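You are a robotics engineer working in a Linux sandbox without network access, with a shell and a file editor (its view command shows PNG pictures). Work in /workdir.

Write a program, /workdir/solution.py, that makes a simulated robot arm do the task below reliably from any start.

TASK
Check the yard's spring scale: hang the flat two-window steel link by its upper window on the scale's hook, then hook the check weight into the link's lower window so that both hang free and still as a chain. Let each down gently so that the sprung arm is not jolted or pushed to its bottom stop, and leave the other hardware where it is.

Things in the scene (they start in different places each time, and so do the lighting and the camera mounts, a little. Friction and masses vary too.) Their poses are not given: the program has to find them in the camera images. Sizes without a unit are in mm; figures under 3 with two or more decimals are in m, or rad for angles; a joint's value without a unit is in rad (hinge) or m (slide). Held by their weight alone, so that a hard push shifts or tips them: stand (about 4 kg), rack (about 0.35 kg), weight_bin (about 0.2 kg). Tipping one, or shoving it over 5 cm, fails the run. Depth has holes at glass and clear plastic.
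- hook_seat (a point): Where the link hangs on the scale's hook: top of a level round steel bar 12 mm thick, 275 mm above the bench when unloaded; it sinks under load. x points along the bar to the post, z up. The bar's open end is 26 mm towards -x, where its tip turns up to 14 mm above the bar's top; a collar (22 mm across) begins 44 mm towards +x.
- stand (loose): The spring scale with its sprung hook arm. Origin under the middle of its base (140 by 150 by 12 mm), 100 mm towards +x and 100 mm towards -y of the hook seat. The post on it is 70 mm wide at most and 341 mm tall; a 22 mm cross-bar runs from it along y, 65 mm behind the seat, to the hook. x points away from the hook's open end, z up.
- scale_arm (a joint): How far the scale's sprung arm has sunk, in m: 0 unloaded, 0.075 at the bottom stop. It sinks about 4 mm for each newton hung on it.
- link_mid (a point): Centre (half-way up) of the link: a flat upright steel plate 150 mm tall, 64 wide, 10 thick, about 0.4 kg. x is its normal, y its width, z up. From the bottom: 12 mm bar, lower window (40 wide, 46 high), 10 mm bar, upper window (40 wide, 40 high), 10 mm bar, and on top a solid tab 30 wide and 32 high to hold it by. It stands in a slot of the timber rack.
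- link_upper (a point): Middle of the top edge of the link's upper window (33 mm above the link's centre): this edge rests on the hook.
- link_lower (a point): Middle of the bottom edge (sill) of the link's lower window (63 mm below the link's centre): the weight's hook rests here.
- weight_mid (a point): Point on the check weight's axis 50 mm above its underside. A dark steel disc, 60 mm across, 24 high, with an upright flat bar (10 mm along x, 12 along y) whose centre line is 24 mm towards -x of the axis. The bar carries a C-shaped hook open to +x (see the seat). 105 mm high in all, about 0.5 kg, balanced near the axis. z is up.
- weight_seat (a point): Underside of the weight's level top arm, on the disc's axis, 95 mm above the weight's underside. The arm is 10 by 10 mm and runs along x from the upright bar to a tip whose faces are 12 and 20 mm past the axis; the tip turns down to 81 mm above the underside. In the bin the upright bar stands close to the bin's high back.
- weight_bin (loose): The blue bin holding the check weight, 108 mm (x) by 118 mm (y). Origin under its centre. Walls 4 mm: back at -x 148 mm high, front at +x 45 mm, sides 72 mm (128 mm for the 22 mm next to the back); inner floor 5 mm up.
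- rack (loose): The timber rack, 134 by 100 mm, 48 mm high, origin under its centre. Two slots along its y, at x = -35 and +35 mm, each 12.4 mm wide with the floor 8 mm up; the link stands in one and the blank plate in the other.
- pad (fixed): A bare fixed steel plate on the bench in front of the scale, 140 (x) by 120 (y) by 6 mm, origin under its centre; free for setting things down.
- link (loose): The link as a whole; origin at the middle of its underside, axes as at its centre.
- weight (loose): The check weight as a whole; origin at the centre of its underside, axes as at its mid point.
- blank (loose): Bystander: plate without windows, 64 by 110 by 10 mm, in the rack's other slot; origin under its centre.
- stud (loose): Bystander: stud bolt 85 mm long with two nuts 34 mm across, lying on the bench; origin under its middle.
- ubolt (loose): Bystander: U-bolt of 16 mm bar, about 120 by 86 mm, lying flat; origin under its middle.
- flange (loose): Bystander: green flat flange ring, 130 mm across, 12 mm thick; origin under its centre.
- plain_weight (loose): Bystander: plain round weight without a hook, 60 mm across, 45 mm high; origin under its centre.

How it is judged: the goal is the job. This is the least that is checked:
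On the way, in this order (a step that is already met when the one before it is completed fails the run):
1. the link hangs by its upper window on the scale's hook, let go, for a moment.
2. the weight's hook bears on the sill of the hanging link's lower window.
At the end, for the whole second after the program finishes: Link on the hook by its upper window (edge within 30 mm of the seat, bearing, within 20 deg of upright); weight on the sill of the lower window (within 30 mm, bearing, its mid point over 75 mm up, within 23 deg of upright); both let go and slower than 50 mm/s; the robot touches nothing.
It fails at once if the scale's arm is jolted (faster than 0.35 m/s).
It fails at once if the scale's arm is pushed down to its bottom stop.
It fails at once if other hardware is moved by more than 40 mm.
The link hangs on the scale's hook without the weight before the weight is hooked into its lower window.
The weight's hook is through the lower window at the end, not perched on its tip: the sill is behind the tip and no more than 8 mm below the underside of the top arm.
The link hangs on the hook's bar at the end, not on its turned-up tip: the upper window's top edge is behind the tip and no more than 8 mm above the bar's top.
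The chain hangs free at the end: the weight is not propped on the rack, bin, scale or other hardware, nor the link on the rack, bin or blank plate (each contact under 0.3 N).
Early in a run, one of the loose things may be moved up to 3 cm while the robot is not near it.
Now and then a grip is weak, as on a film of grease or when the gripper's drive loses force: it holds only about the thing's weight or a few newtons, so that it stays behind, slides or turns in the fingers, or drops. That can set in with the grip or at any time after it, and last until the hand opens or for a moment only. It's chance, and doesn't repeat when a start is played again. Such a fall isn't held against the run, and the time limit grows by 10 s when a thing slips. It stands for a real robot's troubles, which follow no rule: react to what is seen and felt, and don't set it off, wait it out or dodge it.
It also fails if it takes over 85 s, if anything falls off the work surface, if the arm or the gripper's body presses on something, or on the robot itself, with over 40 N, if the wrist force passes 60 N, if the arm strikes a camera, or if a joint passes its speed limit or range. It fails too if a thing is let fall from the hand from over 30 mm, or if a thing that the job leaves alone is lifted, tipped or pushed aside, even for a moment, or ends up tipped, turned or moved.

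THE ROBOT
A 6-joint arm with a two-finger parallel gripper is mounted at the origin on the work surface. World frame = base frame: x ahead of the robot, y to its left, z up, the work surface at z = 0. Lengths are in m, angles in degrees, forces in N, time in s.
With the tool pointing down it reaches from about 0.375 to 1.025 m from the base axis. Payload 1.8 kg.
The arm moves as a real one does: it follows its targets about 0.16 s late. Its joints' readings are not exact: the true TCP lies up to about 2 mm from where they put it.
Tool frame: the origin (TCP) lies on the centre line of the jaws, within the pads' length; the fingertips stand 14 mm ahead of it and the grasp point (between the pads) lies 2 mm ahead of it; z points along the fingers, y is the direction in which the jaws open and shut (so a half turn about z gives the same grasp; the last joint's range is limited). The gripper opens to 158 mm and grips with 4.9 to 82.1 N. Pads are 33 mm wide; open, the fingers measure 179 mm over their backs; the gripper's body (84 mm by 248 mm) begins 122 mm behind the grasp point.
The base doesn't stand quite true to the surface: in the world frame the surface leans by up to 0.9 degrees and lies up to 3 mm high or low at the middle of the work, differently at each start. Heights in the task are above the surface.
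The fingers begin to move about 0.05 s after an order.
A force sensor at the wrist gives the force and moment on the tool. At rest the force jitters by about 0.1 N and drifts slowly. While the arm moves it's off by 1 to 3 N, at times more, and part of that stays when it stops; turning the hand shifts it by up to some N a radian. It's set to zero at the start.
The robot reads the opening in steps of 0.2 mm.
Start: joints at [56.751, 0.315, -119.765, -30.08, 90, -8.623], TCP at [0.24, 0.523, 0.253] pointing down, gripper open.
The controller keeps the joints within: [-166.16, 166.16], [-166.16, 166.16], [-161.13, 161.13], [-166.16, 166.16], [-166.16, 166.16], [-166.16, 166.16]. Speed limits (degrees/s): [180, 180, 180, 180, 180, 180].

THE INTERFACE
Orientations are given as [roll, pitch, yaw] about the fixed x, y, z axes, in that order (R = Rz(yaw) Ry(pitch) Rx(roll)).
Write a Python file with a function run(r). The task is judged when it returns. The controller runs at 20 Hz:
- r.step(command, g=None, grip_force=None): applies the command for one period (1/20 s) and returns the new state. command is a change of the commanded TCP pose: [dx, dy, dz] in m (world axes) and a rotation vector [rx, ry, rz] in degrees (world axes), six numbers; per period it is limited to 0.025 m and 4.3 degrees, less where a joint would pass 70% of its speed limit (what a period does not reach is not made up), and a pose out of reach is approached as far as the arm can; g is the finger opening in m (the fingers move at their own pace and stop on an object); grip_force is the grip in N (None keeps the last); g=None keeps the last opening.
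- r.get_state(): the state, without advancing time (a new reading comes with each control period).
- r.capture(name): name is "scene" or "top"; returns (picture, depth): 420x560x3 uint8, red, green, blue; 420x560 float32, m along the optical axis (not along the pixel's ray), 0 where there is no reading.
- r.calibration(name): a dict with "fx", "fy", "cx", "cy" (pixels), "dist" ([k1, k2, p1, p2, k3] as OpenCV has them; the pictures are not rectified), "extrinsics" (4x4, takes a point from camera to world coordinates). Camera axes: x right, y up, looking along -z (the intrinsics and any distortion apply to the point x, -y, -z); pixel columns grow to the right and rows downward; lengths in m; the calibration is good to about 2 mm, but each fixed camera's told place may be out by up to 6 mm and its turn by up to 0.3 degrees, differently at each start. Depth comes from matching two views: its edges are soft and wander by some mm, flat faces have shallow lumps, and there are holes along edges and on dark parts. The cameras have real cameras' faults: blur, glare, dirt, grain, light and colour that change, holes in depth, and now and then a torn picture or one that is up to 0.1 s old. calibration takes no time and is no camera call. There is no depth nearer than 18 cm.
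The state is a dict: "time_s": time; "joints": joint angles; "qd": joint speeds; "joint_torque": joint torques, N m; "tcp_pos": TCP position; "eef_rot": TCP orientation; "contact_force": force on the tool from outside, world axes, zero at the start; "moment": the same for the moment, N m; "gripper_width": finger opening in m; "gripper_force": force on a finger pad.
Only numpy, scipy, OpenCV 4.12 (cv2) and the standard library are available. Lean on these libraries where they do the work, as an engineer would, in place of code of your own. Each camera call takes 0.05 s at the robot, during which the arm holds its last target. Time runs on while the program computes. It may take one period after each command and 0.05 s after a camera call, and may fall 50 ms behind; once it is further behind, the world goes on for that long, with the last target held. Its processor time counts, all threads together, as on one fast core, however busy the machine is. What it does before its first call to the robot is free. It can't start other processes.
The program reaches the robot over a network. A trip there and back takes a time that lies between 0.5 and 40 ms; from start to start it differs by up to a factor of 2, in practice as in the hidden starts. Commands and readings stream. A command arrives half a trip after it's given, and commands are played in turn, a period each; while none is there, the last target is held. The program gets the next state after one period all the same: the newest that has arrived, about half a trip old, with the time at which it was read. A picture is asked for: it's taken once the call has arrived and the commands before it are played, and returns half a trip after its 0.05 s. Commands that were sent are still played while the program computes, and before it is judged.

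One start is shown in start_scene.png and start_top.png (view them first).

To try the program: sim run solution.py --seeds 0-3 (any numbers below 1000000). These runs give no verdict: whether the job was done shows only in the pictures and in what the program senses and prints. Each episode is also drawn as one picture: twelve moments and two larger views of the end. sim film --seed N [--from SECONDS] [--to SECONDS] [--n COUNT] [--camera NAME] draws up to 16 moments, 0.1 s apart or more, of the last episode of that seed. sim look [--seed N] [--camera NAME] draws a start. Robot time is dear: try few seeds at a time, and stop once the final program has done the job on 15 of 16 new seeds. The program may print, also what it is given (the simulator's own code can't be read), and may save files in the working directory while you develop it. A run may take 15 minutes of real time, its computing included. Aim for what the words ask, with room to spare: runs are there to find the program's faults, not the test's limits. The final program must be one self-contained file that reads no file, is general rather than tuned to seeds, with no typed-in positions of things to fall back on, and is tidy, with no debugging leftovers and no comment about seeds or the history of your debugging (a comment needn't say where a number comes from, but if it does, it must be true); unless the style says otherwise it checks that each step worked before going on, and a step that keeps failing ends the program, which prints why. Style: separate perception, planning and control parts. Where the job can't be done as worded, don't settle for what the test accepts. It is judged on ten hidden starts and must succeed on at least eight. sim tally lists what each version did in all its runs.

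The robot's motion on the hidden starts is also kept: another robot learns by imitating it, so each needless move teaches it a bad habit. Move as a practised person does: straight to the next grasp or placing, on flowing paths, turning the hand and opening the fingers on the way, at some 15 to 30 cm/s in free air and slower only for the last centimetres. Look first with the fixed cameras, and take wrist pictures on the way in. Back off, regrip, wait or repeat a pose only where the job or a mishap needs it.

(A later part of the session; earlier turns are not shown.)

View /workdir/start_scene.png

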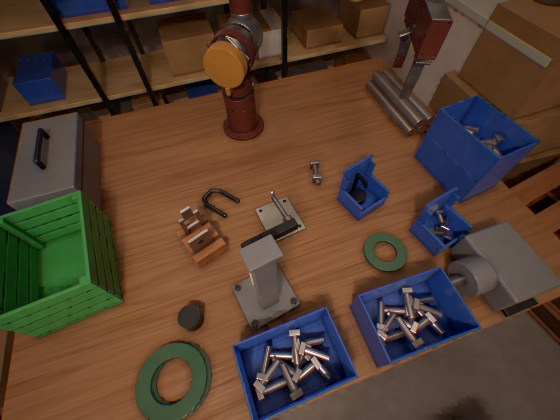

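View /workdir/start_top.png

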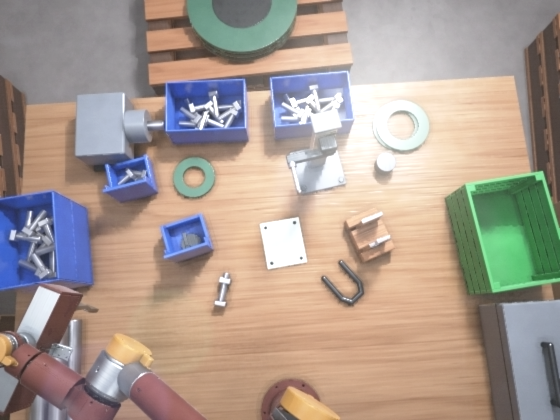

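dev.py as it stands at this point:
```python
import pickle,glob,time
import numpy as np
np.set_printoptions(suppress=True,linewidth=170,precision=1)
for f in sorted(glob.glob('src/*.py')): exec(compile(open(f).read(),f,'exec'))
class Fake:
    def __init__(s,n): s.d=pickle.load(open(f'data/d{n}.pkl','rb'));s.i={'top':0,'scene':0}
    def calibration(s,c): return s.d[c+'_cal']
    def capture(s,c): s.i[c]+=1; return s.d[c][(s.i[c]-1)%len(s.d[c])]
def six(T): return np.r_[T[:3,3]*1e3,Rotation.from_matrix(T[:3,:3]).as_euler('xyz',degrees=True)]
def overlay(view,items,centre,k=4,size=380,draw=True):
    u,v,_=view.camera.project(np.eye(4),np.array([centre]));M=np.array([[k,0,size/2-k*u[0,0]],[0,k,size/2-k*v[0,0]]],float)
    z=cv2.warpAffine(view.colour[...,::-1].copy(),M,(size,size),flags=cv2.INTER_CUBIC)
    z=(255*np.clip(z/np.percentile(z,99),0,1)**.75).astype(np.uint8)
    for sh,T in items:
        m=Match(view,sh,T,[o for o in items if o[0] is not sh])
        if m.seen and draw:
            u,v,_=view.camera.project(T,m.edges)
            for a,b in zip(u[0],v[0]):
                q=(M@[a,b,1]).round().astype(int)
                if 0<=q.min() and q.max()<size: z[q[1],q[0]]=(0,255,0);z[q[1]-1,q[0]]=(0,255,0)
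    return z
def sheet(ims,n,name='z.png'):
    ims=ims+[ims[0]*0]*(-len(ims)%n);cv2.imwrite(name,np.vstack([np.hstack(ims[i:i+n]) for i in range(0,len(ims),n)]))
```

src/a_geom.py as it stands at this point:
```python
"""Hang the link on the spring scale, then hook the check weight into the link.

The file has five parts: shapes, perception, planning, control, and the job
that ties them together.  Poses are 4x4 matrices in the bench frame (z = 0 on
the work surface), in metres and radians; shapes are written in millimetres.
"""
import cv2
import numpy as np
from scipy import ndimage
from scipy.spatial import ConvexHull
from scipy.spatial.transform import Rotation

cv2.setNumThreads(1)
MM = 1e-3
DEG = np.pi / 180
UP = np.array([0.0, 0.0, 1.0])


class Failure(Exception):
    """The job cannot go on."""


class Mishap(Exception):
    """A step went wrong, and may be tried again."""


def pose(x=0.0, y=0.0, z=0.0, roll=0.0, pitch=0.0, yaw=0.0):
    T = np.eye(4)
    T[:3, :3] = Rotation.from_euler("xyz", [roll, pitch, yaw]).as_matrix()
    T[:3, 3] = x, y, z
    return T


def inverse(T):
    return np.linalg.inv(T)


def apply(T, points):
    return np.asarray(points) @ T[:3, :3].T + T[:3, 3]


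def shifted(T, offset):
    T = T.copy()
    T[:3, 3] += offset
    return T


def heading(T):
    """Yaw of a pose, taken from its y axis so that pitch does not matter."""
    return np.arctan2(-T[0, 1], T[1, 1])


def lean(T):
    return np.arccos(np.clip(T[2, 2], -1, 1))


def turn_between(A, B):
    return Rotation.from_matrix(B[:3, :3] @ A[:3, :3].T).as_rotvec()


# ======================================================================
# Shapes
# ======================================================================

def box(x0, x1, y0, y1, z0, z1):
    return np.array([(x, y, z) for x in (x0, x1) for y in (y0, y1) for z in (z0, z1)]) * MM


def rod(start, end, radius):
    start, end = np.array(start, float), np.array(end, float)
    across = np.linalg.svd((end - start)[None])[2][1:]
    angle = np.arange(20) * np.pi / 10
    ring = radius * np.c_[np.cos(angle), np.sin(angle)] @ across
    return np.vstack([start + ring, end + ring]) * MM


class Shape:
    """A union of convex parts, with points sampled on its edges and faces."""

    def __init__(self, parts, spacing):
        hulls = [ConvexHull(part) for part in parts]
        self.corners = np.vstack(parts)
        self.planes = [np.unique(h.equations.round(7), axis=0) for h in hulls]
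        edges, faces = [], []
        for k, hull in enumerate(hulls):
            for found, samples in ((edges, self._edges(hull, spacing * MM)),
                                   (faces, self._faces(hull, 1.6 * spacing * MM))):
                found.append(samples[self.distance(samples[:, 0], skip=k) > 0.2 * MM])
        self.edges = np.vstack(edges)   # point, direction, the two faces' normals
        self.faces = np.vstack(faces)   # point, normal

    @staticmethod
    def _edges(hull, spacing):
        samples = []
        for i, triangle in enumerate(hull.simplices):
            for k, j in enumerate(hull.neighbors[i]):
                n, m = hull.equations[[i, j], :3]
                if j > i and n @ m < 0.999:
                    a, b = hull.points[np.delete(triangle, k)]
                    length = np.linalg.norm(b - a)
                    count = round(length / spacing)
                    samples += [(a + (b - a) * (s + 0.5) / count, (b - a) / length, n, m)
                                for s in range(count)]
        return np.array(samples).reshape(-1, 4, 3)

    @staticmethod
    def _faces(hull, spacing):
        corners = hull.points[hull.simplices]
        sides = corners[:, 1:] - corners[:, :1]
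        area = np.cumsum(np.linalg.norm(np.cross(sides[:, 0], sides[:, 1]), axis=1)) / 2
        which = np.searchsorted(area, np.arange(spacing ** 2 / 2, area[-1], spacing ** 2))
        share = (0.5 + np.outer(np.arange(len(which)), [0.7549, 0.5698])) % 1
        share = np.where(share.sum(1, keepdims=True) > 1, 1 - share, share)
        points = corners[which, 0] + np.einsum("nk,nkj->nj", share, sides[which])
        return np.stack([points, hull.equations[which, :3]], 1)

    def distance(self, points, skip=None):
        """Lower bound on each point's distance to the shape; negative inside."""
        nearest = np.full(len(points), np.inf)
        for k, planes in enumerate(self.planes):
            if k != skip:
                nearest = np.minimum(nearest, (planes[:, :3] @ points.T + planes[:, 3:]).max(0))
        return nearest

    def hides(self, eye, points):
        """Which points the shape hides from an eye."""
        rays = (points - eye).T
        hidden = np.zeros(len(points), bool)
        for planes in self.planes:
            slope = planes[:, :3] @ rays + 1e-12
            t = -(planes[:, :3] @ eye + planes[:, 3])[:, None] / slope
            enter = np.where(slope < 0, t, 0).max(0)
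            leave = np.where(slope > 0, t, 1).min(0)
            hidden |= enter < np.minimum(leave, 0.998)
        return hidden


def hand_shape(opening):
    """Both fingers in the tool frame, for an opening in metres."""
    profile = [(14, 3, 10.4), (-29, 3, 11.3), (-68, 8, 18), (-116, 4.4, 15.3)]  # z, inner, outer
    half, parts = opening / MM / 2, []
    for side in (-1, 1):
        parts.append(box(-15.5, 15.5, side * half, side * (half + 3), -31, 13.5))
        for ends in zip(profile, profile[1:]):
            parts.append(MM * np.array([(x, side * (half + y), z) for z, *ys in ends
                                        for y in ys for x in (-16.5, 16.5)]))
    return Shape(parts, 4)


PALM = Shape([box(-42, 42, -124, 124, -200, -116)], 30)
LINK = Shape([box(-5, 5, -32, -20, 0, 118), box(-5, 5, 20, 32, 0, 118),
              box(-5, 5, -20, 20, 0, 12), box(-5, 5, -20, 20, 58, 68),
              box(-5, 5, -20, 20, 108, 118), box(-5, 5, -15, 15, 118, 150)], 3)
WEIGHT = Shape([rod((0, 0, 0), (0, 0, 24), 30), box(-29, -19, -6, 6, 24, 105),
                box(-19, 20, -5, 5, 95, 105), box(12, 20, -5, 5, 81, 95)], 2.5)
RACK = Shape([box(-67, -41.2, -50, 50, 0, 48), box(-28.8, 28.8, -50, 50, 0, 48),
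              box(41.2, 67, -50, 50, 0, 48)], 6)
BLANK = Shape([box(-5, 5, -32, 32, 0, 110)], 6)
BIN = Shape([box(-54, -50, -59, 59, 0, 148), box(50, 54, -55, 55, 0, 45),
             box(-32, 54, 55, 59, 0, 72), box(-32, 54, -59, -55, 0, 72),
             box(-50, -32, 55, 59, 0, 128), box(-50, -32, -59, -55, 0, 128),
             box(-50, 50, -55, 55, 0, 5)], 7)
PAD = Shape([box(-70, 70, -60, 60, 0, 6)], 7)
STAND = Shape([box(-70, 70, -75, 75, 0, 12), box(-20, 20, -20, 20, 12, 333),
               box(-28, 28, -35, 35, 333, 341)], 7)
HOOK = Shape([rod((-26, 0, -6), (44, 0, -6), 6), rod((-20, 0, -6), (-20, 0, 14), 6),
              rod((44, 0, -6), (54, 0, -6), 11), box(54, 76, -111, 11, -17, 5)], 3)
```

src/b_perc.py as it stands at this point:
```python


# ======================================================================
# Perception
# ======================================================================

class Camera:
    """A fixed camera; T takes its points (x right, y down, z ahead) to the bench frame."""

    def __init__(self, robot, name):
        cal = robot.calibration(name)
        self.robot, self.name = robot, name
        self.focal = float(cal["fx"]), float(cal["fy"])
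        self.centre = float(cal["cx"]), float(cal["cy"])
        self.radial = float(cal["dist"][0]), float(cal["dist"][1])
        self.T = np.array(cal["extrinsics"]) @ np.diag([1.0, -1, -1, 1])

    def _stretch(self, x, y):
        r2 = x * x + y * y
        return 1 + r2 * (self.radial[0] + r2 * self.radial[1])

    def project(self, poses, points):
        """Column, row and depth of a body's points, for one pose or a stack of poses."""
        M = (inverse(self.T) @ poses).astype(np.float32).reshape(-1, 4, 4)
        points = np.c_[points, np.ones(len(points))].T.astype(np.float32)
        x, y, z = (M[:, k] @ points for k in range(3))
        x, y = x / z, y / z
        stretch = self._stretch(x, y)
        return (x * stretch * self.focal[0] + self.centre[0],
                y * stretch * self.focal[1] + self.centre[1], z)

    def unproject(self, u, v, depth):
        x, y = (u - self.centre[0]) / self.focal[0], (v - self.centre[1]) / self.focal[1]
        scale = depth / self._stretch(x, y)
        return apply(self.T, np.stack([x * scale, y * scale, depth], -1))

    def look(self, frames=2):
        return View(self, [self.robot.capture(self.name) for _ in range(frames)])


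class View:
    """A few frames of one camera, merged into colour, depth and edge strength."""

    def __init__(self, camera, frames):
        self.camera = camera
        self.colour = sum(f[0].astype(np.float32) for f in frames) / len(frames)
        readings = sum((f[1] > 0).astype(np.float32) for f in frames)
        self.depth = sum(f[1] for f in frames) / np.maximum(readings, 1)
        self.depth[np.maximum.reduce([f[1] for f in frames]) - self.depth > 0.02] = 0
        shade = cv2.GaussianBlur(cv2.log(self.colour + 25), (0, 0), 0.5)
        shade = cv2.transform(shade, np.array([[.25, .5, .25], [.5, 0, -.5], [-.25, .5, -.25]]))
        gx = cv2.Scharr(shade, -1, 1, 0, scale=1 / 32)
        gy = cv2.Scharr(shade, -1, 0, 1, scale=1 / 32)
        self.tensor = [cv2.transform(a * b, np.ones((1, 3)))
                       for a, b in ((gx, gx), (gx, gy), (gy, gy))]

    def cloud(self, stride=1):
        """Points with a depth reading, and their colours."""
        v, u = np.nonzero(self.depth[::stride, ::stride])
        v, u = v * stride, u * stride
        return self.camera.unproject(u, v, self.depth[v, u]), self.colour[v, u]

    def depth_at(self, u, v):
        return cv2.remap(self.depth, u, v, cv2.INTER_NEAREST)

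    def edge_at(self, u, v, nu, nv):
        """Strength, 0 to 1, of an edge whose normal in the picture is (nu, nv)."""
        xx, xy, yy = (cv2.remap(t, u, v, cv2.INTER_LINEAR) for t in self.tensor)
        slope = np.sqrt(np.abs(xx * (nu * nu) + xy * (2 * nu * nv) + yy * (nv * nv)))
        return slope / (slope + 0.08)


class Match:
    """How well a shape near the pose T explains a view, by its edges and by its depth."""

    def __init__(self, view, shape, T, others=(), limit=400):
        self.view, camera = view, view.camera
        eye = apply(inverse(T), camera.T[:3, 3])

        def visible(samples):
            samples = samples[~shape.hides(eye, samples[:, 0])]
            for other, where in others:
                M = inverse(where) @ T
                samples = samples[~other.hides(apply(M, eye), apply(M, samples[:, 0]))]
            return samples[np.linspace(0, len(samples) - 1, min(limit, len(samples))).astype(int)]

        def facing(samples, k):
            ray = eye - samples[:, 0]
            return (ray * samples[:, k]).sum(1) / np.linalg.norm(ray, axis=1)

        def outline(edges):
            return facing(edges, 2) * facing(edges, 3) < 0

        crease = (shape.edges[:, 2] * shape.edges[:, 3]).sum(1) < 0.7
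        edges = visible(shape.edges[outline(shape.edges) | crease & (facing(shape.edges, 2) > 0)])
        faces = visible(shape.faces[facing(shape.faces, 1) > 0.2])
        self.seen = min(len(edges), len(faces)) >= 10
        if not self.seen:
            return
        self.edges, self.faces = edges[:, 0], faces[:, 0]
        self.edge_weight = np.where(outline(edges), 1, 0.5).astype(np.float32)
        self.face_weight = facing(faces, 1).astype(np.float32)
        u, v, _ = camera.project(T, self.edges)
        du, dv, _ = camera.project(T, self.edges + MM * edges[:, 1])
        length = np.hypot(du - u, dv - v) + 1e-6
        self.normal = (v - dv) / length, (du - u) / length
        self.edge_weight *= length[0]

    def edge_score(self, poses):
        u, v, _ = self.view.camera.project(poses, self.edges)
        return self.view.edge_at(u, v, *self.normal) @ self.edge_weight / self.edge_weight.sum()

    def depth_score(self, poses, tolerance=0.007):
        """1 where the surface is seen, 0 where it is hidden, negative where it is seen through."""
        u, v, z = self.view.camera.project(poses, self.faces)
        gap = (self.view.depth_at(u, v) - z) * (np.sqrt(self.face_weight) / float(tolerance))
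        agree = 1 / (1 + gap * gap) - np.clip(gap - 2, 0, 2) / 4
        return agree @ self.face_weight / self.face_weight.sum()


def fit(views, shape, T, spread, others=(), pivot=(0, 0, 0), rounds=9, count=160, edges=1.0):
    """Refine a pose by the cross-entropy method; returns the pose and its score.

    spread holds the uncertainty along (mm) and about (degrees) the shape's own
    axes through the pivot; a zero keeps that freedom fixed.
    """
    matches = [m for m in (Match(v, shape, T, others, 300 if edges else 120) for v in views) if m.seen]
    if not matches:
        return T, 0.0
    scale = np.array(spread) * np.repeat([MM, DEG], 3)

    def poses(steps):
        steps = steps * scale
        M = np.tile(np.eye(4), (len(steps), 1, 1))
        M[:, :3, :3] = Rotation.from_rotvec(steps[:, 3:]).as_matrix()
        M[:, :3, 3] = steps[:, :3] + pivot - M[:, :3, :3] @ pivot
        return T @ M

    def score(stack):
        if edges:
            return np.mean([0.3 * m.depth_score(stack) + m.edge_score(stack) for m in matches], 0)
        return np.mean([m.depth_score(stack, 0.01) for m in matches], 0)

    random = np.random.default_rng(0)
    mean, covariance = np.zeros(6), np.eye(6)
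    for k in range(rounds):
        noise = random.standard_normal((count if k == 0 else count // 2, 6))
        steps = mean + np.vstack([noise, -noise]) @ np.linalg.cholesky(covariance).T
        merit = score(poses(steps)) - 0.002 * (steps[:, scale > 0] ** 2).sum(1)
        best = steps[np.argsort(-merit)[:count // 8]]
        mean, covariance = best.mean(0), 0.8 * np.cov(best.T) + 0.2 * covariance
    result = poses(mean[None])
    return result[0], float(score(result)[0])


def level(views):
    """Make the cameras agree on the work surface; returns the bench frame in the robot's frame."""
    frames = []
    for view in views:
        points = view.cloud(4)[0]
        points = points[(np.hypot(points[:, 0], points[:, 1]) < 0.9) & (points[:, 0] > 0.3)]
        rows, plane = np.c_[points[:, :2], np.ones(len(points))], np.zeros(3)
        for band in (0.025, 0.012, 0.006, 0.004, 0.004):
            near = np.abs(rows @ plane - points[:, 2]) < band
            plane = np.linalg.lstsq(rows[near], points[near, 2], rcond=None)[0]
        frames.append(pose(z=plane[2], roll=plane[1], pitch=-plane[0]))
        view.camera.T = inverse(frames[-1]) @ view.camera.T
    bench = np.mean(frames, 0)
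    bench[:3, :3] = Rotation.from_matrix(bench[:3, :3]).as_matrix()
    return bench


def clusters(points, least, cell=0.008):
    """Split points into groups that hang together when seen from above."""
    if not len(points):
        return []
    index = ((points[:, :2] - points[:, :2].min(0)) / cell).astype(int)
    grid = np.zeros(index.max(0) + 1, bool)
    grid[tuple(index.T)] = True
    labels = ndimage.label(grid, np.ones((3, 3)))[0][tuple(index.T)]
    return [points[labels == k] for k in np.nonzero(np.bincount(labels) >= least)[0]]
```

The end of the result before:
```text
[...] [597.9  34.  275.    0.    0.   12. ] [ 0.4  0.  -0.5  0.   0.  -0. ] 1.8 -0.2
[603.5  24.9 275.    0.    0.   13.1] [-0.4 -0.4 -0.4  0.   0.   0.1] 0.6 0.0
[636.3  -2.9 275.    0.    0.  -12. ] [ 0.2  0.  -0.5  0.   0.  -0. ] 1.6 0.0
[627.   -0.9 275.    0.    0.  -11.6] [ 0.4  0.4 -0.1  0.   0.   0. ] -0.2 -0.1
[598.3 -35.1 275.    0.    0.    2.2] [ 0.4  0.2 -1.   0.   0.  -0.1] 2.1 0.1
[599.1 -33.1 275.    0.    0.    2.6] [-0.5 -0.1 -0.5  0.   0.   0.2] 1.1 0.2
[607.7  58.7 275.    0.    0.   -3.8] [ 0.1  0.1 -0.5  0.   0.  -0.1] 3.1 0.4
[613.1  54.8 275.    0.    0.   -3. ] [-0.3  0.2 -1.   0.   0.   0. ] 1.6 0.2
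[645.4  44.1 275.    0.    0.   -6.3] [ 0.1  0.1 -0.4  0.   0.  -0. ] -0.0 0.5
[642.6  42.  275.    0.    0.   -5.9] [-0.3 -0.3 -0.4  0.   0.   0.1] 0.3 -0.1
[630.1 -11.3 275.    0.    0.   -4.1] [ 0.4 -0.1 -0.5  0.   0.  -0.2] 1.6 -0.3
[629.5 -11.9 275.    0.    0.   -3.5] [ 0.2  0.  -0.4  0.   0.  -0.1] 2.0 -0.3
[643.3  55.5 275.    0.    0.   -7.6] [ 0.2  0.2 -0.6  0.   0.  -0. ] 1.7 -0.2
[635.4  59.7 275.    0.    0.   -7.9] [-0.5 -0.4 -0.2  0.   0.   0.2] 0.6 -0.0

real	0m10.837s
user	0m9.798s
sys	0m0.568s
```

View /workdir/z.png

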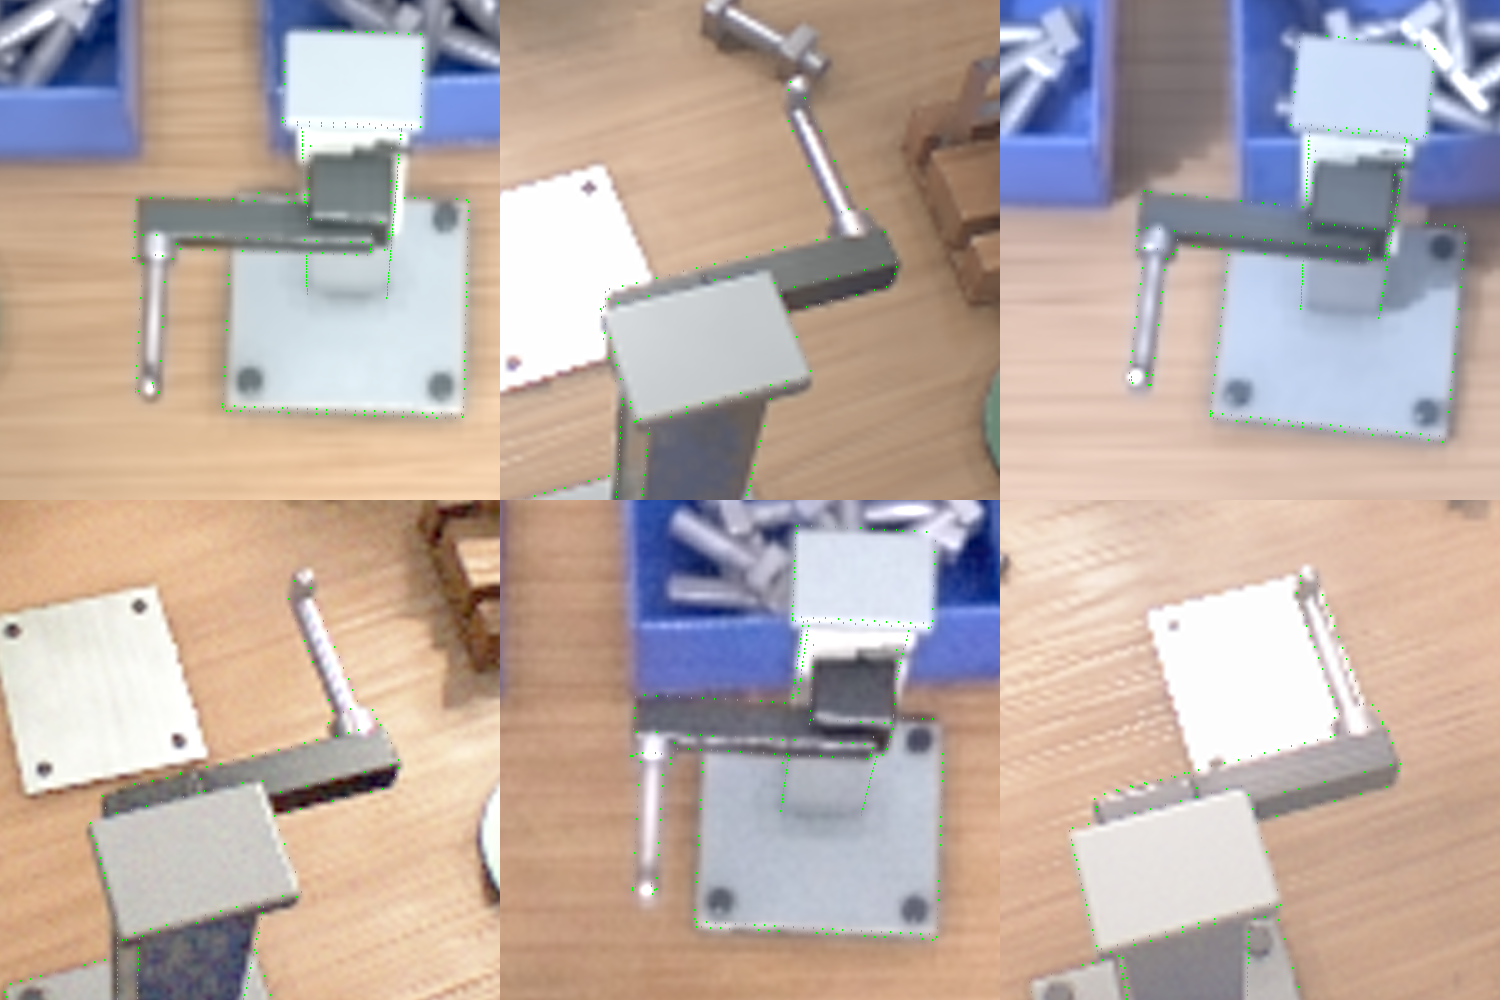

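```bash
cd /workdir; python3 - <<'E'
s=open('src/a_geom.py').read()
s=s[:s.index("STAND = Shape")]+'''# The stand and its sprung arm both have their origin at the hook's seat.
STAND = Shape([box(30, 170, -175, -25, -275, -263), box(103, 135, -125, -75, -263, 61),
               box(95.5, 144.5, -134.5, -65.5, 61, 66)], 5)
HOOK = Shape([rod((-26, 0, -6), (44, 0, -6), 6), rod((-26, 0, -9), (-26, 0, 11), 5),
              rod((44, 0, -6), (54, 0, -6), 11), box(54, 76, -111, 11, -17, 5),
              box(62, 103, -121, -79, -31, 18)], 3)
SCALE = Shape(STAND.parts + HOOK.parts, 4)
FULL_RACK = Shape(RACK.parts + [p + np.array([35, 0, 8]) * MM for p in LINK.parts]
                  + [p + np.array([-35, 0, 8]) * MM for p in BLANK.parts], 5)

SEAT_HEIGHT = 275 * MM
SINK_PER_NEWTON = 4 * MM
LINK_UPPER = pose(z=108 * MM)
LINK_SILL = pose(z=12 * MM)
WEIGHT_SEAT = pose(z=95 * MM)
'''
s=s.replace("self.corners = np.vstack(parts)","self.parts, self.corners = parts, np.vstack(parts)")
open('src/a_geom.py','w').write(s)
s=open('src/b_perc.py').read()
s=s.replace("self.colour + 25","self.colour + 70").replace("slope + 0.08","slope + 0.06")
s+='''

def search(views, shape, groups, anchor, rests):
    """Find a shape whose anchor lies at the middle of one of the point groups, in any yaw."""
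    turns = np.array([pose(yaw=a * DEG) for a in range(0, 360, 6)])
    guesses = []
    for group in groups:
        for rest in rests:
            stack = turns @ rest
            stack[:, :2, 3] += group[:, :2].mean(0) - (stack @ np.r_[anchor, 1])[:, :2]
            match = Match(views[0], shape, stack[0], limit=150)
            if match.seen:
                scores = match.depth_score(stack, 0.012)
                for third in np.split(np.arange(len(stack)), 3):
                    guesses.append((scores[third].max(), stack[third[scores[third].argmax()]]))
    guesses.sort(key=lambda guess: -guess[0])
    found = [fit(views, shape, T, [6, 6, 0, 0, 0, 7], pivot=anchor, rounds=3, edges=False)
             for _, T in guesses[:3]]
    if not found:
        return None, 0.0
    T = max(found, key=lambda f: f[1])[0]
    return fit(views, shape, T, [2.5, 2.5, 0, 0, 0, 2], pivot=anchor)


def follow(views, shape, T, others, pivot=(0, 0, 0)):
    """Find a standing thing again, which may have been moved by a few centimetres."""
    fine = [2.5, 2.5, 0, 0, 0, 1.5]
    near = fit(views, shape, T, fine, others, pivot)
    far = fit(views, shape, T, [17, 17, 0, 0, 0, 7], others, pivot, rounds=6, edges=False)[0]
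    if np.abs(apply(far, shape.corners) - apply(near[0], shape.corners)).max() < 4 * MM:
        return near
    return max(near, fit(views, shape, far, fine, others, pivot), key=lambda f: f[1])


class Perception:
    """Keeps the poses of all things, in `at`, up to date from the two fixed cameras."""

    def __init__(self, robot):
        self.top, self.side = Camera(robot, "top"), Camera(robot, "scene")
        self.at = {}

    def around(self, *shapes):
        return [(shape, self.at[shape]) for shape in shapes]

    def survey(self):
        """Find everything; returns the bench frame in the robot's frame."""
        views = self.first_views = [self.top.look(), self.side.look()]
        bench = level(views)
        points = self._work_area(views[0])[0]
        posts = clusters(points[np.abs(points[:, 2] - 341 * MM) < 8 * MM], 100)
        rough = self._require("scale", search(views[:1], SCALE, posts, np.array([120, -100, 66]) * MM,
                                              [pose(z=SEAT_HEIGHT)]))
        seat = self._require("scale", follow(views[1:], SCALE, rough, (), (0.08, -0.07, 0)))
        self.at[STAND] = self.at[HOOK] = seat
        middle = (0.06, -0.05, 0)
        disagreement = apply(seat, middle) - apply(rough, middle)
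        self.top.T = shifted(self.top.T, disagreement)

        points, colours = self._work_area(views[0])
        blue = colours[:, 2] > 1.35 * colours[:, 0] + 5
        tall = np.abs(points[:, 2] - 150 * MM) < 17 * MM
        rack = self._require("rack", search(views, FULL_RACK, clusters(points[tall & ~blue], 8),
                                            np.array([35, 0, 158]) * MM, [np.eye(4)]))
        self._place_rack(views, rack)
        holder = self._require("weight's bin", search(views, BIN, clusters(points[tall & blue], 20, 0.016),
                                                      np.array([-52, 0, 148]) * MM, [np.eye(4)]))
        self._place_bin(views, holder)
        self._find_pad(views, points, colours)
        return bench @ pose(*(-disagreement / 2))

    @staticmethod
    def _work_area(view):
        points, colours = view.cloud()
        inside = (points[:, 0] > 0.28) & (points[:, 0] < 0.87) & (np.abs(points[:, 1]) < 0.46)
        return points[inside], colours[inside]

    @staticmethod
    def _require(name, found, least=0.4):
        trace(name, found)
        if found[1] < least:
            raise Mishap(f"the {name} cannot be made out")
        return found[0]

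    def _place_rack(self, views, rack, others=()):
        self.at[RACK], self.at[BLANK] = rack, rack @ pose(-35 * MM, 0, 8 * MM)
        link = rack @ pose(35 * MM, 0, 8 * MM)
        if link[:3, 0] @ self.at[STAND][:3, 0] < 0:
            link = link @ pose(yaw=np.pi)
        self.at[LINK] = self._require("link", fit(views, LINK, link, [1, 5, 0, 0, 0.8, 0.7],
                                                  self.around(RACK, BLANK) + list(others)))

    def _place_bin(self, views, holder, others=()):
        self.at[BIN] = holder
        self.at[WEIGHT] = self._require("weight", fit(views, WEIGHT, holder @ pose(-15 * MM, 0, 5 * MM),
                                                      [4, 5, 0, 0, 0, 5], self.around(BIN) + list(others)), 0.3)

    def _find_pad(self, views, points, colours):
        """The pad is the grey patch, barely above the bench, in front of the scale."""
        local = apply(inverse(self.at[STAND]), points)
        low = (points[:, 2] < 16 * MM) & (local[:, 0] < 0.02) & (np.hypot(local[:, 0] + 0.14, local[:, 1]) < 0.22)
        warmth = (colours[low, 0] - colours[low, 2]) / (colours[low].sum(1) + 1)
        grey = points[low][warmth < (np.median(warmth) + np.percentile(warmth, 4)) / 2]
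        patches = sorted(clusters(grey, 400, 0.005), key=lambda g: -(g[:, 2] - 3 * MM).sum())[:1]
        found = (None, 0.0)
        for patch in patches:
            x, y = np.median(patch[patch[:, 2] > 4 * MM, :2], 0)
            found = fit(views[:1], PAD, pose(x, y), [5, 5, 0, 0, 0, 6])
        self.at[PAD] = self._require("pad", found, 0.3)


def trace(name, found):
    if found[0] is not None:
        print("   ", name, np.r_[found[0][:3, 3] * 1e3, Rotation.from_matrix(found[0][:3, :3]).as_euler("xyz", degrees=True)].round(1).tolist(), round(found[1], 2))
'''
open('src/b_perc.py','w').write(s)
E
cat > t3.py <<'E'
from dev import *
ims=[]
for n in range(8):
    p=Perception(Fake(n));t=time.process_time();B=p.survey();print(n,time.process_time()-t,six(B),'w/bin',six(inverse(p.at[BIN])@p.at[WEIGHT]),'l/rack',six(inverse(p.at[RACK])@p.at[LINK]))
    v=p.first_views
    ims+=[overlay(v[1],p.around(LINK,RACK,BLANK),apply(p.at[LINK],[0,0,.08]),4.5,300),overlay(v[1],p.around(BIN,WEIGHT),apply(p.at[BIN],[0,0,.06]),4.5,300),overlay(v[0],p.around(PAD),apply(p.at[PAD],[0,0,.0]),4,300)]
sheet(ims,6)
E
OMP_NUM_THREADS=1 python3 t3.py
```

View /workdir/z.png

```text
    scale [652.4, -3.6, 275.0, 0.0, 0.0, -14.4] 0.79
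    scale [653.3, -4.9, 275.0, 0.0, 0.0, -14.1] 0.88
    rack [531.8, 249.9, 0.0, 0.0, 0.0, -18.9] 0.7
    link [565.4, 241.1, 8.0, -0.0, -0.2, -18.9] 0.72
    weight's bin [407.2, -231.9, 0.0, 0.0, 0.0, 164.4] 0.54
    weight [421.5, -227.0, 5.0, 0.0, 0.0, 168.1] 0.25
Traceback (most recent call last):
  File "/workdir/t3.py", line 4, in <module>
    p=Perception(Fake(n));t=time.process_time();B=p.survey();print(n,time.process_time()-t,six(B),'w/bin',six(inverse(p.at[BIN])@p.at[WEIGHT]),'l/rack',six(inverse(p.at[RACK])@p.at[LINK]))
                                                  ~~~~~~~~^^
  File "src/b_perc.py", line 248, in survey
    self._place_bin(views, holder)
    ~~~~~~~~~~~~~~~^^^^^^^^^^^^^^^
  File "src/b_perc.py", line 275, in _place_bin
    self.at[WEIGHT] = self._require("weight", fit(views, WEIGHT, holder @ pose(-15 * MM, 0, 5 * MM),
                      ~~~~~~~~~~~~~^^^^^^^^^^^^^^^^^^^^^^^^^^^^^^^^^^^^^^^^^^^^^^^^^^^^^^^^^^^^^^^^^
  File "src/b_perc.py", line 262, in _require
    raise Mishap(f"the {name} cannot be made out")
dev.Mishap: the weight cannot be made out
```

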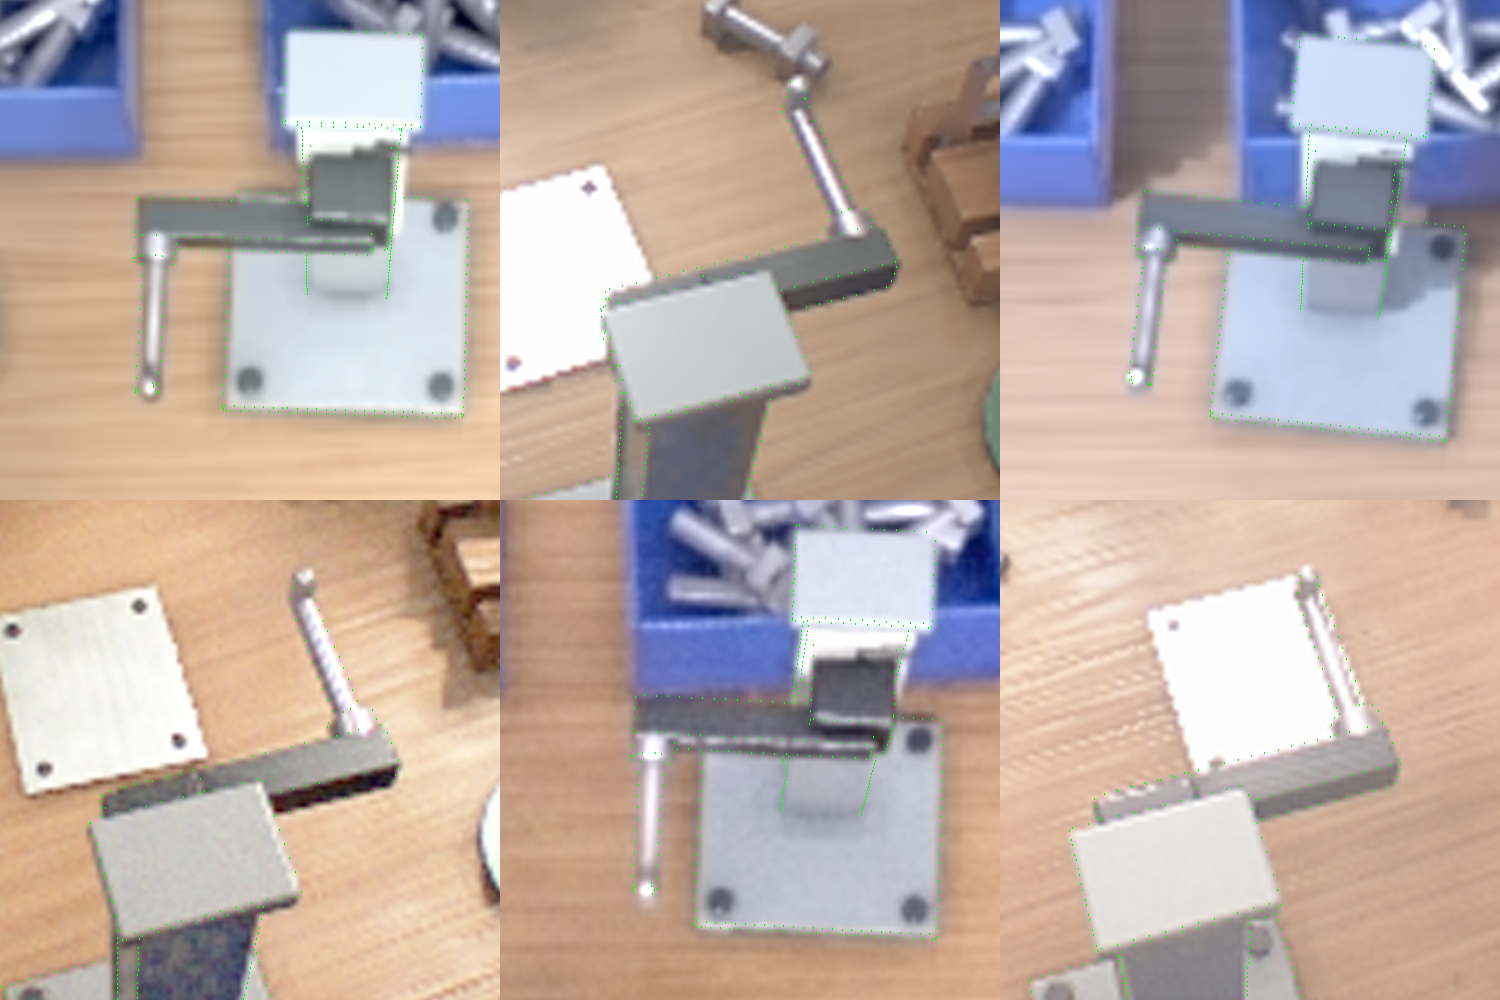

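```bash
cd /workdir; python3 - <<'E'
s=open('src/a_geom.py').read()
s=s.replace(""",
             box(-50, 50, -55, 55, 0, 5)], 7)""","], 7)").replace("\nSEAT_HEIGHT","FULL_BIN = Shape(BIN.parts + [p + np.array([-15, 0, 5]) * MM for p in WEIGHT.parts], 5)\n\nSEAT_HEIGHT")
open('src/a_geom.py','w').write(s)
s=open('src/b_perc.py').read()
s=s.replace("search(views, BIN,","search(views, FULL_BIN,")
a=s.index("    turns = np.array([pose(yaw");b=s.index("def follow")
s=s[:a]+'''    sectors = np.array([pose(yaw=a * DEG) for a in range(-30, 330, 6)]).reshape(6, 10, 4, 4)
    guesses = []
    for group in groups:
        for rest in rests:
            for stack in sectors @ rest:
                stack[:, :2, 3] += group[:, :2].mean(0) - (stack @ np.r_[anchor, 1])[:, :2]
                match = Match(views[0], shape, stack[5], limit=100)
                if match.seen:
                    scores = match.depth_score(stack, 0.012)
                    guesses.append((scores.max(), stack[scores.argmax()]))
    guesses.sort(key=lambda guess: -guess[0])
    found = [(None, 0.0)]
    for _, T in guesses[:3]:
        T = fit(views, shape, T, [7, 7, 0, 0, 0, 7], pivot=anchor, rounds=4, edges=False)[0]
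        found.append(fit(views, shape, T, [2.5, 2.5, 0, 0, 0, 2], pivot=anchor))
    return max(found, key=lambda f: f[1])


'''+s[b:]
s=s.replace('''            samples = samples[~shape.hides(eye, samples[:, 0])]
''','''            samples = samples[np.linspace(0, len(samples) - 1, min(limit, len(samples))).astype(int)]
            samples = samples[~shape.hides(eye, samples[:, 0])]
''').replace("return samples[np.linspace(0, len(samples) - 1, min(limit, len(samples))).astype(int)]","return samples").replace("300 if edges else 120","450 if edges else 200").replace("limit=100","limit=150")
open('src/b_perc.py','w').write(s)
E
OMP_NUM_THREADS=1 python3 t3.py
```

View /workdir/z.png

```text
    scale [652.7, -4.4, 275.0, 0.0, 0.0, -14.5] 0.79
    scale [652.8, -4.8, 275.0, 0.0, 0.0, -14.1] 0.88
    rack [530.9, 249.7, 0.0, 0.0, 0.0, -18.5] 0.7
    link [565.5, 242.2, 8.0, 0.0, -0.4, -18.8] 0.72
    weight's bin [701.9, 439.3, 0.0, 0.0, 0.0, 12.0] 0.77
    weight [690.1, 425.3, 5.0, 0.0, 0.0, 15.0] 0.52
    pad [491.4, 32.5, 0.0, 0.0, 0.0, 3.9] 0.87
0 0.33768861999999994 [-0.2  0.   8.6  0.5  0.1  0. ] w/bin [-14.4 -11.2   5.    0.    0.    3. ] l/rack [35.2  3.8  8.   0.  -0.4 -0.3]
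    scale [597.3, 32.7, 275.0, 0.0, 0.0, 12.8] 0.78
    scale [603.5, 25.9, 275.0, 0.0, 0.0, 12.9] 0.81
    rack [512.8, -300.0, 0.0, 0.0, 0.0, -175.5] 0.66
    link [477.7, -306.3, 8.0, 0.0, -0.3, 4.2] 0.72
    weight's bin [703.4, 441.0, 0.0, 0.0, 0.0, 13.0] 0.74
    weight [687.1, 426.6, 5.0, 0.0, 0.0, 16.7] 0.42
    pad [483.9, -5.5, 0.0, 0.0, 0.0, -1.3] 0.99
1 0.356181434 [-3.1  3.4  3.4  0.1  0.6 -0. ] w/bin [-19.1 -10.4   5.    0.    0.    3.6] l/rack [ 35.4   3.5   8.    0.   -0.3 179.7]
    scale [635.2, -3.3, 275.0, 0.0, 0.0, -12.0] 0.83
    scale [627.6, -1.0, 275.0, 0.0, 0.0, -11.7] 0.96
    rack [495.9, 289.6, -0.0, 0.0, 0.0, -10.2] 0.78
    link [530.8, 288.7, 8.0, -0.0, 0.1, -10.7] 0.76
    weight's bin [695.7, 443.2, 0.0, 0.0, 0.0, 13.2] 0.83
    weight [681.8, 429.2, 5.0, 0.0, 0.0, 19.0] 0.62
    pad [482.7, 22.4, 0.0, 0.0, 0.0, -7.9] 1.0
2 0.33629589800000015 [ 3.6 -1.3  1.7  0.7 -0.  -0. ] w/bin [-16.7 -10.4   5.    0.    0.    5.8] l/rack [34.6  5.3  8.  -0.   0.1 -0.5]
    scale [598.9, -35.6, 275.0, 0.0, 0.0, 1.7] 0.84
    scale [600.0, -32.4, 275.0, 0.0, 0.0, 2.2] 0.89
    rack [500.3, 278.8, 0.0, 0.0, 0.0, 180.0] 0.77
    link [465.4, 282.3, 8.0, -0.0, -0.1, 0.1] 0.73
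Traceback (most recent call last):
  File "/workdir/t3.py", line 4, in <module>
    p=Perception(Fake(n));t=time.process_time();B=p.survey();print(n,time.process_time()-t,six(B),'w/bin',six(inverse(p.at[BIN])@p.at[WEIGHT]),'l/rack',six(inverse(p.at[RACK])@p.at[LINK]))
                                                  ~~~~~~~~^^
  File "src/b_perc.py", line 245, in survey
    holder = self._require("weight's bin", search(views, FULL_BIN, clusters(points[tall & blue], 20, 0.016),
  File "src/b_perc.py", line 261, in _require
    raise Mishap(f"the {name} cannot be made out")
dev.Mishap: the weight's bin cannot be made out
```

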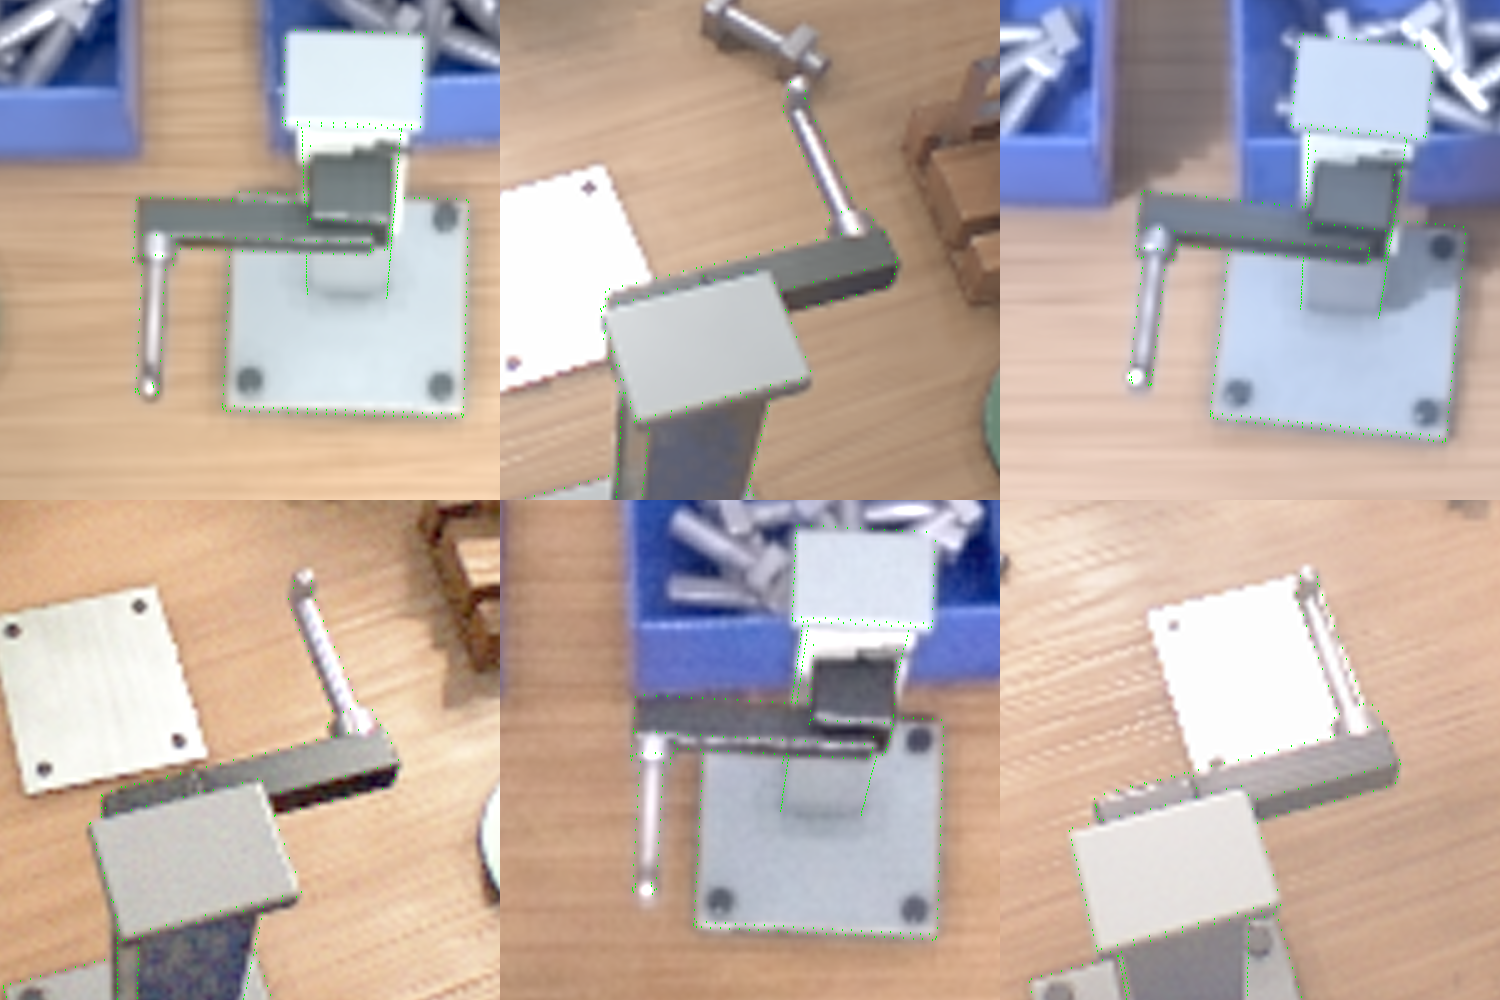

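```bash
cd /workdir; python3 - <<'E'
s=open('src/b_perc.py').read()
a=s.index("        holder = self._require(\"weight's bin\", search(");b=s.index("        self._find_pad(views, points")
s=s[:a]+'''        self._place_bin(views, self._find_bin(views, points[blue & (points[:, 2] > 25 * MM)]))
'''+s[b:]
s=s.replace('''    def _place_bin(''','''    def _find_bin(self, views, blue_points):
        """Of the small blue bins, the one in which the weight's top arm stands."""
        points = np.vstack([view.cloud()[0] for view in views])
        points = points[np.abs(points[:, 2] - 103 * MM) < 13 * MM]
        best, most = (None, 0.0), 10
        for group in clusters(blue_points, 150, 0.012):
            if np.ptp(group[:, :2], axis=0).max() < 0.2:
                found = search(views, FULL_BIN, [group], (0, 0, 0), [np.eye(4)], keep=2)
                if found[0] is not None:
                    local = apply(inverse(found[0]), points)
                    count = (np.hypot(local[:, 0] + 10 * MM, local[:, 1]) < 28 * MM).sum()
                    if count > most:
                        best, most = found, count
        return self._require("weight's bin", best)

    def _place_bin(''')
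s=s.replace("anchor, rests):","anchor, rests, keep=3):").replace("guesses[:3]","guesses[:keep]").replace("[4, 5, 0, 0, 0, 5]","[3, 7, 0, 0, 0, 5]")
s=s.replace("np.abs(points[:, 2] - 150 * MM) < 17 * MM","np.abs(points[:, 2] - 148 * MM) < 20 * MM")
open('src/b_perc.py','w').write(s)
E
rm z.png; OMP_NUM_THREADS=1 python3 t3.py | grep -v scale
```

View /workdir/z.png

```text
    rack [531.0, 250.0, 0.0, 0.0, 0.0, -19.0] 0.7
    link [565.5, 242.2, 8.0, 0.0, -0.3, -19.2] 0.73
    weight's bin [816.9, -58.7, 0.0, 0.0, 0.0, -91.4] 0.41
    weight [822.4, -38.1, 5.0, 0.0, 0.0, -92.5] 0.45
    pad [491.4, 32.5, 0.0, 0.0, 0.0, 3.9] 0.87
0 0.711691347 [-0.2  0.   8.6  0.5  0.1  0. ] w/bin [-20.7   5.    5.    0.    0.   -1.1] l/rack [35.2  3.8  8.   0.  -0.3 -0.2]
    rack [512.6, -300.4, 0.0, 0.0, 0.0, -175.8] 0.66
    link [477.7, -306.3, 8.0, 0.0, -0.2, 4.1] 0.72
    weight's bin [836.4, -153.1, 0.0, 0.0, 0.0, 76.7] 0.35
Traceback (most recent call last):
  File "/workdir/t3.py", line 4, in <module>
    p=Perception(Fake(n));t=time.process_time();B=p.survey();print(n,time.process_time()-t,six(B),'w/bin',six(inverse(p.at[BIN])@p.at[WEIGHT]),'l/rack',six(inverse(p.at[RACK])@p.at[LINK]))
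                                                  ~~~~~~~~^^
  File "src/b_perc.py", line 245, in survey
    self._place_bin(views, self._find_bin(views, points[blue & (points[:, 2] > 25 * MM)]))
                           ~~~~~~~~~~~~~~^^^^^^^^^^^^^^^^^^^^^^^^^^^^^^^^^^^^^^^^^^^^^^^^
  File "src/b_perc.py", line 283, in _find_bin
    return self._require("weight's bin", best)
           ~~~~~~~~~~~~~^^^^^^^^^^^^^^^^^^^^^^
  File "src/b_perc.py", line 259, in _require
    raise Mishap(f"the {name} cannot be made out")
dev.Mishap: the weight's bin cannot be made out
```

```text
The path /workdir/z.png does not exist. Please provide a valid path.
```

```bash
cd /workdir; python3 - <<'E'
s=open('src/b_perc.py').read()
a=s.index("    def _find_bin");b=s.index("    def _place_bin(")
s=s[:a]+'''    def _find_bin(self, views, blue_points):
        """Of the small blue bins with a high back, the one in which the weight's top arm stands."""
        best, most = (None, 0.0), 0.0
        for group in clusters(blue_points, 150, 0.012):
            high = np.abs(group[:, 2] - 130 * MM) < 25 * MM
            if np.ptp(group[:, :2], axis=0).max() < 0.2 and high.sum() > 15:
                holder, score = search(views, FULL_BIN, [group], (-0.01, 0, 0), [np.eye(4)], keep=2)
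                if score > 0.45:
                    arm = fit(views, WEIGHT_ARM, holder @ pose(-15 * MM, 0, 5 * MM), [2, 8, 0, 0, 0, 3],
                              rounds=3, edges=False)[1]
                    trace("arm", (holder, arm))
                    if score + arm > most:
                        best, most = (holder, score), score + arm
        return self._require("weight's bin", best)

'''+s[b:]
open('src/b_perc.py','w').write(s)
s=open('src/a_geom.py').read()
s=s.replace("RACK = Shape([box(-67","WEIGHT_ARM = Shape(WEIGHT.parts[2:], 2.5)\nRACK = Shape([box(-67")
open('src/a_geom.py','w').write(s)
E
OMP_NUM_THREADS=1 python3 t3.py | grep -v scale
```

```text
    rack [531.0, 250.0, 0.0, 0.0, 0.0, -19.0] 0.7
    link [565.5, 242.2, 8.0, 0.0, -0.3, -19.2] 0.73
    arm [508.7, -253.9, 0.0, 0.0, 0.0, -14.9] 0.52
    arm [702.0, 439.1, 0.0, 0.0, 0.0, 11.5] -0.29
    weight's bin [508.7, -253.9, 0.0, 0.0, 0.0, -14.9] 0.69
    weight [498.4, -232.6, 5.0, 0.0, 0.0, -10.9] 0.72
    pad [491.4, 32.5, 0.0, 0.0, 0.0, 3.9] 0.87
0 0.46772360999999996 [-0.2  0.   8.6  0.5  0.1  0. ] w/bin [-15.4  18.    5.    0.    0.    3.9] l/rack [35.2  3.8  8.   0.  -0.3 -0.2]
    rack [512.6, -300.4, 0.0, 0.0, 0.0, -175.8] 0.66
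    link [477.7, -306.3, 8.0, 0.0, -0.2, 4.1] 0.72
    arm [497.5, 289.8, 0.0, 0.0, 0.0, -2.5] 0.53
    arm [703.3, 440.8, 0.0, 0.0, 0.0, 12.7] -0.32
    weight's bin [497.5, 289.8, 0.0, 0.0, 0.0, -2.5] 0.72
    weight [484.0, 292.1, 5.0, 0.0, 0.0, -8.7] 0.62
    pad [483.9, -5.5, 0.0, 0.0, 0.0, -1.3] 0.99
1 0.4644515280000001 [-3.1  3.4  3.4  0.1  0.6 -0. ] w/bin [-13.6   1.7   5.    0.    0.   -6.1] l/rack [ 35.2   3.4   8.    0.   -0.2 179.9]
    rack [495.7, 287.8, 0.0, 0.0, 0.0, -12.2] 0.78
    link [531.7, 287.6, 8.0, -0.0, 0.1, -12.6] 0.76
    arm [485.0, -264.8, 0.0, 0.0, 0.0, 4.8] 0.54
    arm [696.2, 442.6, 0.0, 0.0, 0.0, 14.1] -0.3
    weight's bin [485.0, -264.8, 0.0, 0.0, 0.0, 4.8] 0.78
    weight [473.3, -265.8, 5.0, 0.0, 0.0, -1.7] 0.76
    pad [482.7, 22.4, 0.0, 0.0, 0.0, -7.9] 1.0
2 0.4944558109999999 [ 3.6 -1.3  1.7  0.7 -0.  -0. ] w/bin [-11.7   0.    5.    0.    0.   -6.4] l/rack [35.2  7.4  8.  -0.   0.1 -0.3]
    rack [500.4, 278.8, 0.0, 0.0, 0.0, 179.9] 0.77
    link [465.5, 282.6, 8.0, 0.0, -0.1, -0.1] 0.74
    arm [522.2, -293.7, 0.0, 0.0, 0.0, 18.7] 0.52
    weight's bin [522.2, -293.7, 0.0, 0.0, 0.0, 18.7] 0.81
    weight [509.7, -299.5, 5.0, 0.0, 0.0, 13.1] 0.77
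    pad [476.6, -4.8, 0.0, 0.0, 0.0, -5.8] 0.93
3 0.3996206870000001 [-0.7 -1.9 -7.9  0.1 -0.8  0. ] w/bin [-13.7  -1.5   5.    0.    0.   -5.6] l/rack [ 34.8  -3.7   8.    0.   -0.1 180. ]
    rack [537.7, 267.4, 0.0, 0.0, 0.0, 174.8] 0.66
    link [503.3, 267.4, 8.0, -0.0, -0.4, -5.0] 0.63
    arm [527.1, -284.5, 0.0, 0.0, 0.0, 18.5] 0.44
    arm [701.4, 437.2, 0.0, 0.0, 0.0, 11.4] -0.2
    weight's bin [527.1, -284.5, 0.0, 0.0, 0.0, 18.5] 0.75
    weight [508.6, -282.0, 5.0, 0.0, 0.0, 12.3] 0.75
    pad [489.0, -37.2, 0.0, 0.0, 0.0, 0.8] 0.97
4 0.4902576670000003 [-3.1  1.  12.2 -0.2  0.7  0. ] w/bin [-16.8   8.3   5.    0.    0.   -6.2] l/rack [  34.2    3.2    8.    -0.    -0.4 -179.7]
    rack [499.2, 298.9, 0.0, 0.0, 0.0, -8.4] 0.77
    link [535.0, 299.2, 8.0, -0.0, -0.5, -8.4] 0.8
    arm [472.7, -253.1, 0.0, 0.0, 0.0, 13.6] 0.37
    arm [700.7, 437.7, 0.0, 0.0, 0.0, 13.1] -0.3
    weight's bin [472.7, -253.1, 0.0, 0.0, 0.0, 13.6] 0.76
    weight [462.9, -265.6, 5.0, 0.0, 0.0, 17.5] 0.76
    pad [473.7, -11.4, 0.0, 0.0, 0.0, -7.9] 0.94
5 0.4716937739999998 [ 1.2  1.4 -3.   0.7  0.1  0. ] w/bin [-12.5  -9.8   5.    0.    0.    3.9] l/rack [35.3  5.5  8.  -0.  -0.5  0.1]
    rack [472.4, 294.3, 0.0, 0.0, 0.0, 13.1] 0.72
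    link [506.9, 297.9, 8.0, -0.0, -0.2, 13.3] 0.7
    arm [521.8, -295.6, 0.0, 0.0, 0.0, 12.3] 0.56
    arm [700.0, 436.8, 0.0, 0.0, 0.0, 11.4] -0.27
    weight's bin [521.8, -295.6, 0.0, 0.0, 0.0, 12.3] 0.72
    weight [510.2, -311.7, 5.0, 0.0, 0.0, 9.8] 0.71
    pad [495.1, 8.0, 0.0, 0.0, 0.0, -2.4] 1.02
6 0.46389693700000034 [-0.8  0.3 10.7  0.1  0.5  0. ] w/bin [-14.8 -13.2   5.    0.    0.   -2.5] l/rack [34.4 -4.3  8.  -0.  -0.2  0.2]
    rack [521.5, -271.6, 0.0, 0.0, 0.0, -8.4] 0.69
    link [556.6, -275.8, 8.0, -0.0, -0.1, -8.3] 0.73
    arm [484.5, 275.2, 0.0, 0.0, 0.0, 2.4] 0.49
    arm [696.8, 442.9, 0.0, 0.0, 0.0, 12.4] -0.32
    weight's bin [484.5, 275.2, 0.0, 0.0, 0.0, 2.4] 0.75
    weight [470.8, 272.6, 5.0, 0.0, 0.0, 3.8] 0.69
    pad [476.5, 31.8, 0.0, 0.0, 0.0, 5.2] 0.92
7 0.49653410000000076 [ 3.6 -1.6 -2.3  0.7 -0.5 -0. ] w/bin [-13.8  -2.    5.    0.    0.    1.3] l/rack [35.3  0.9  8.  -0.  -0.1  0.1]
```

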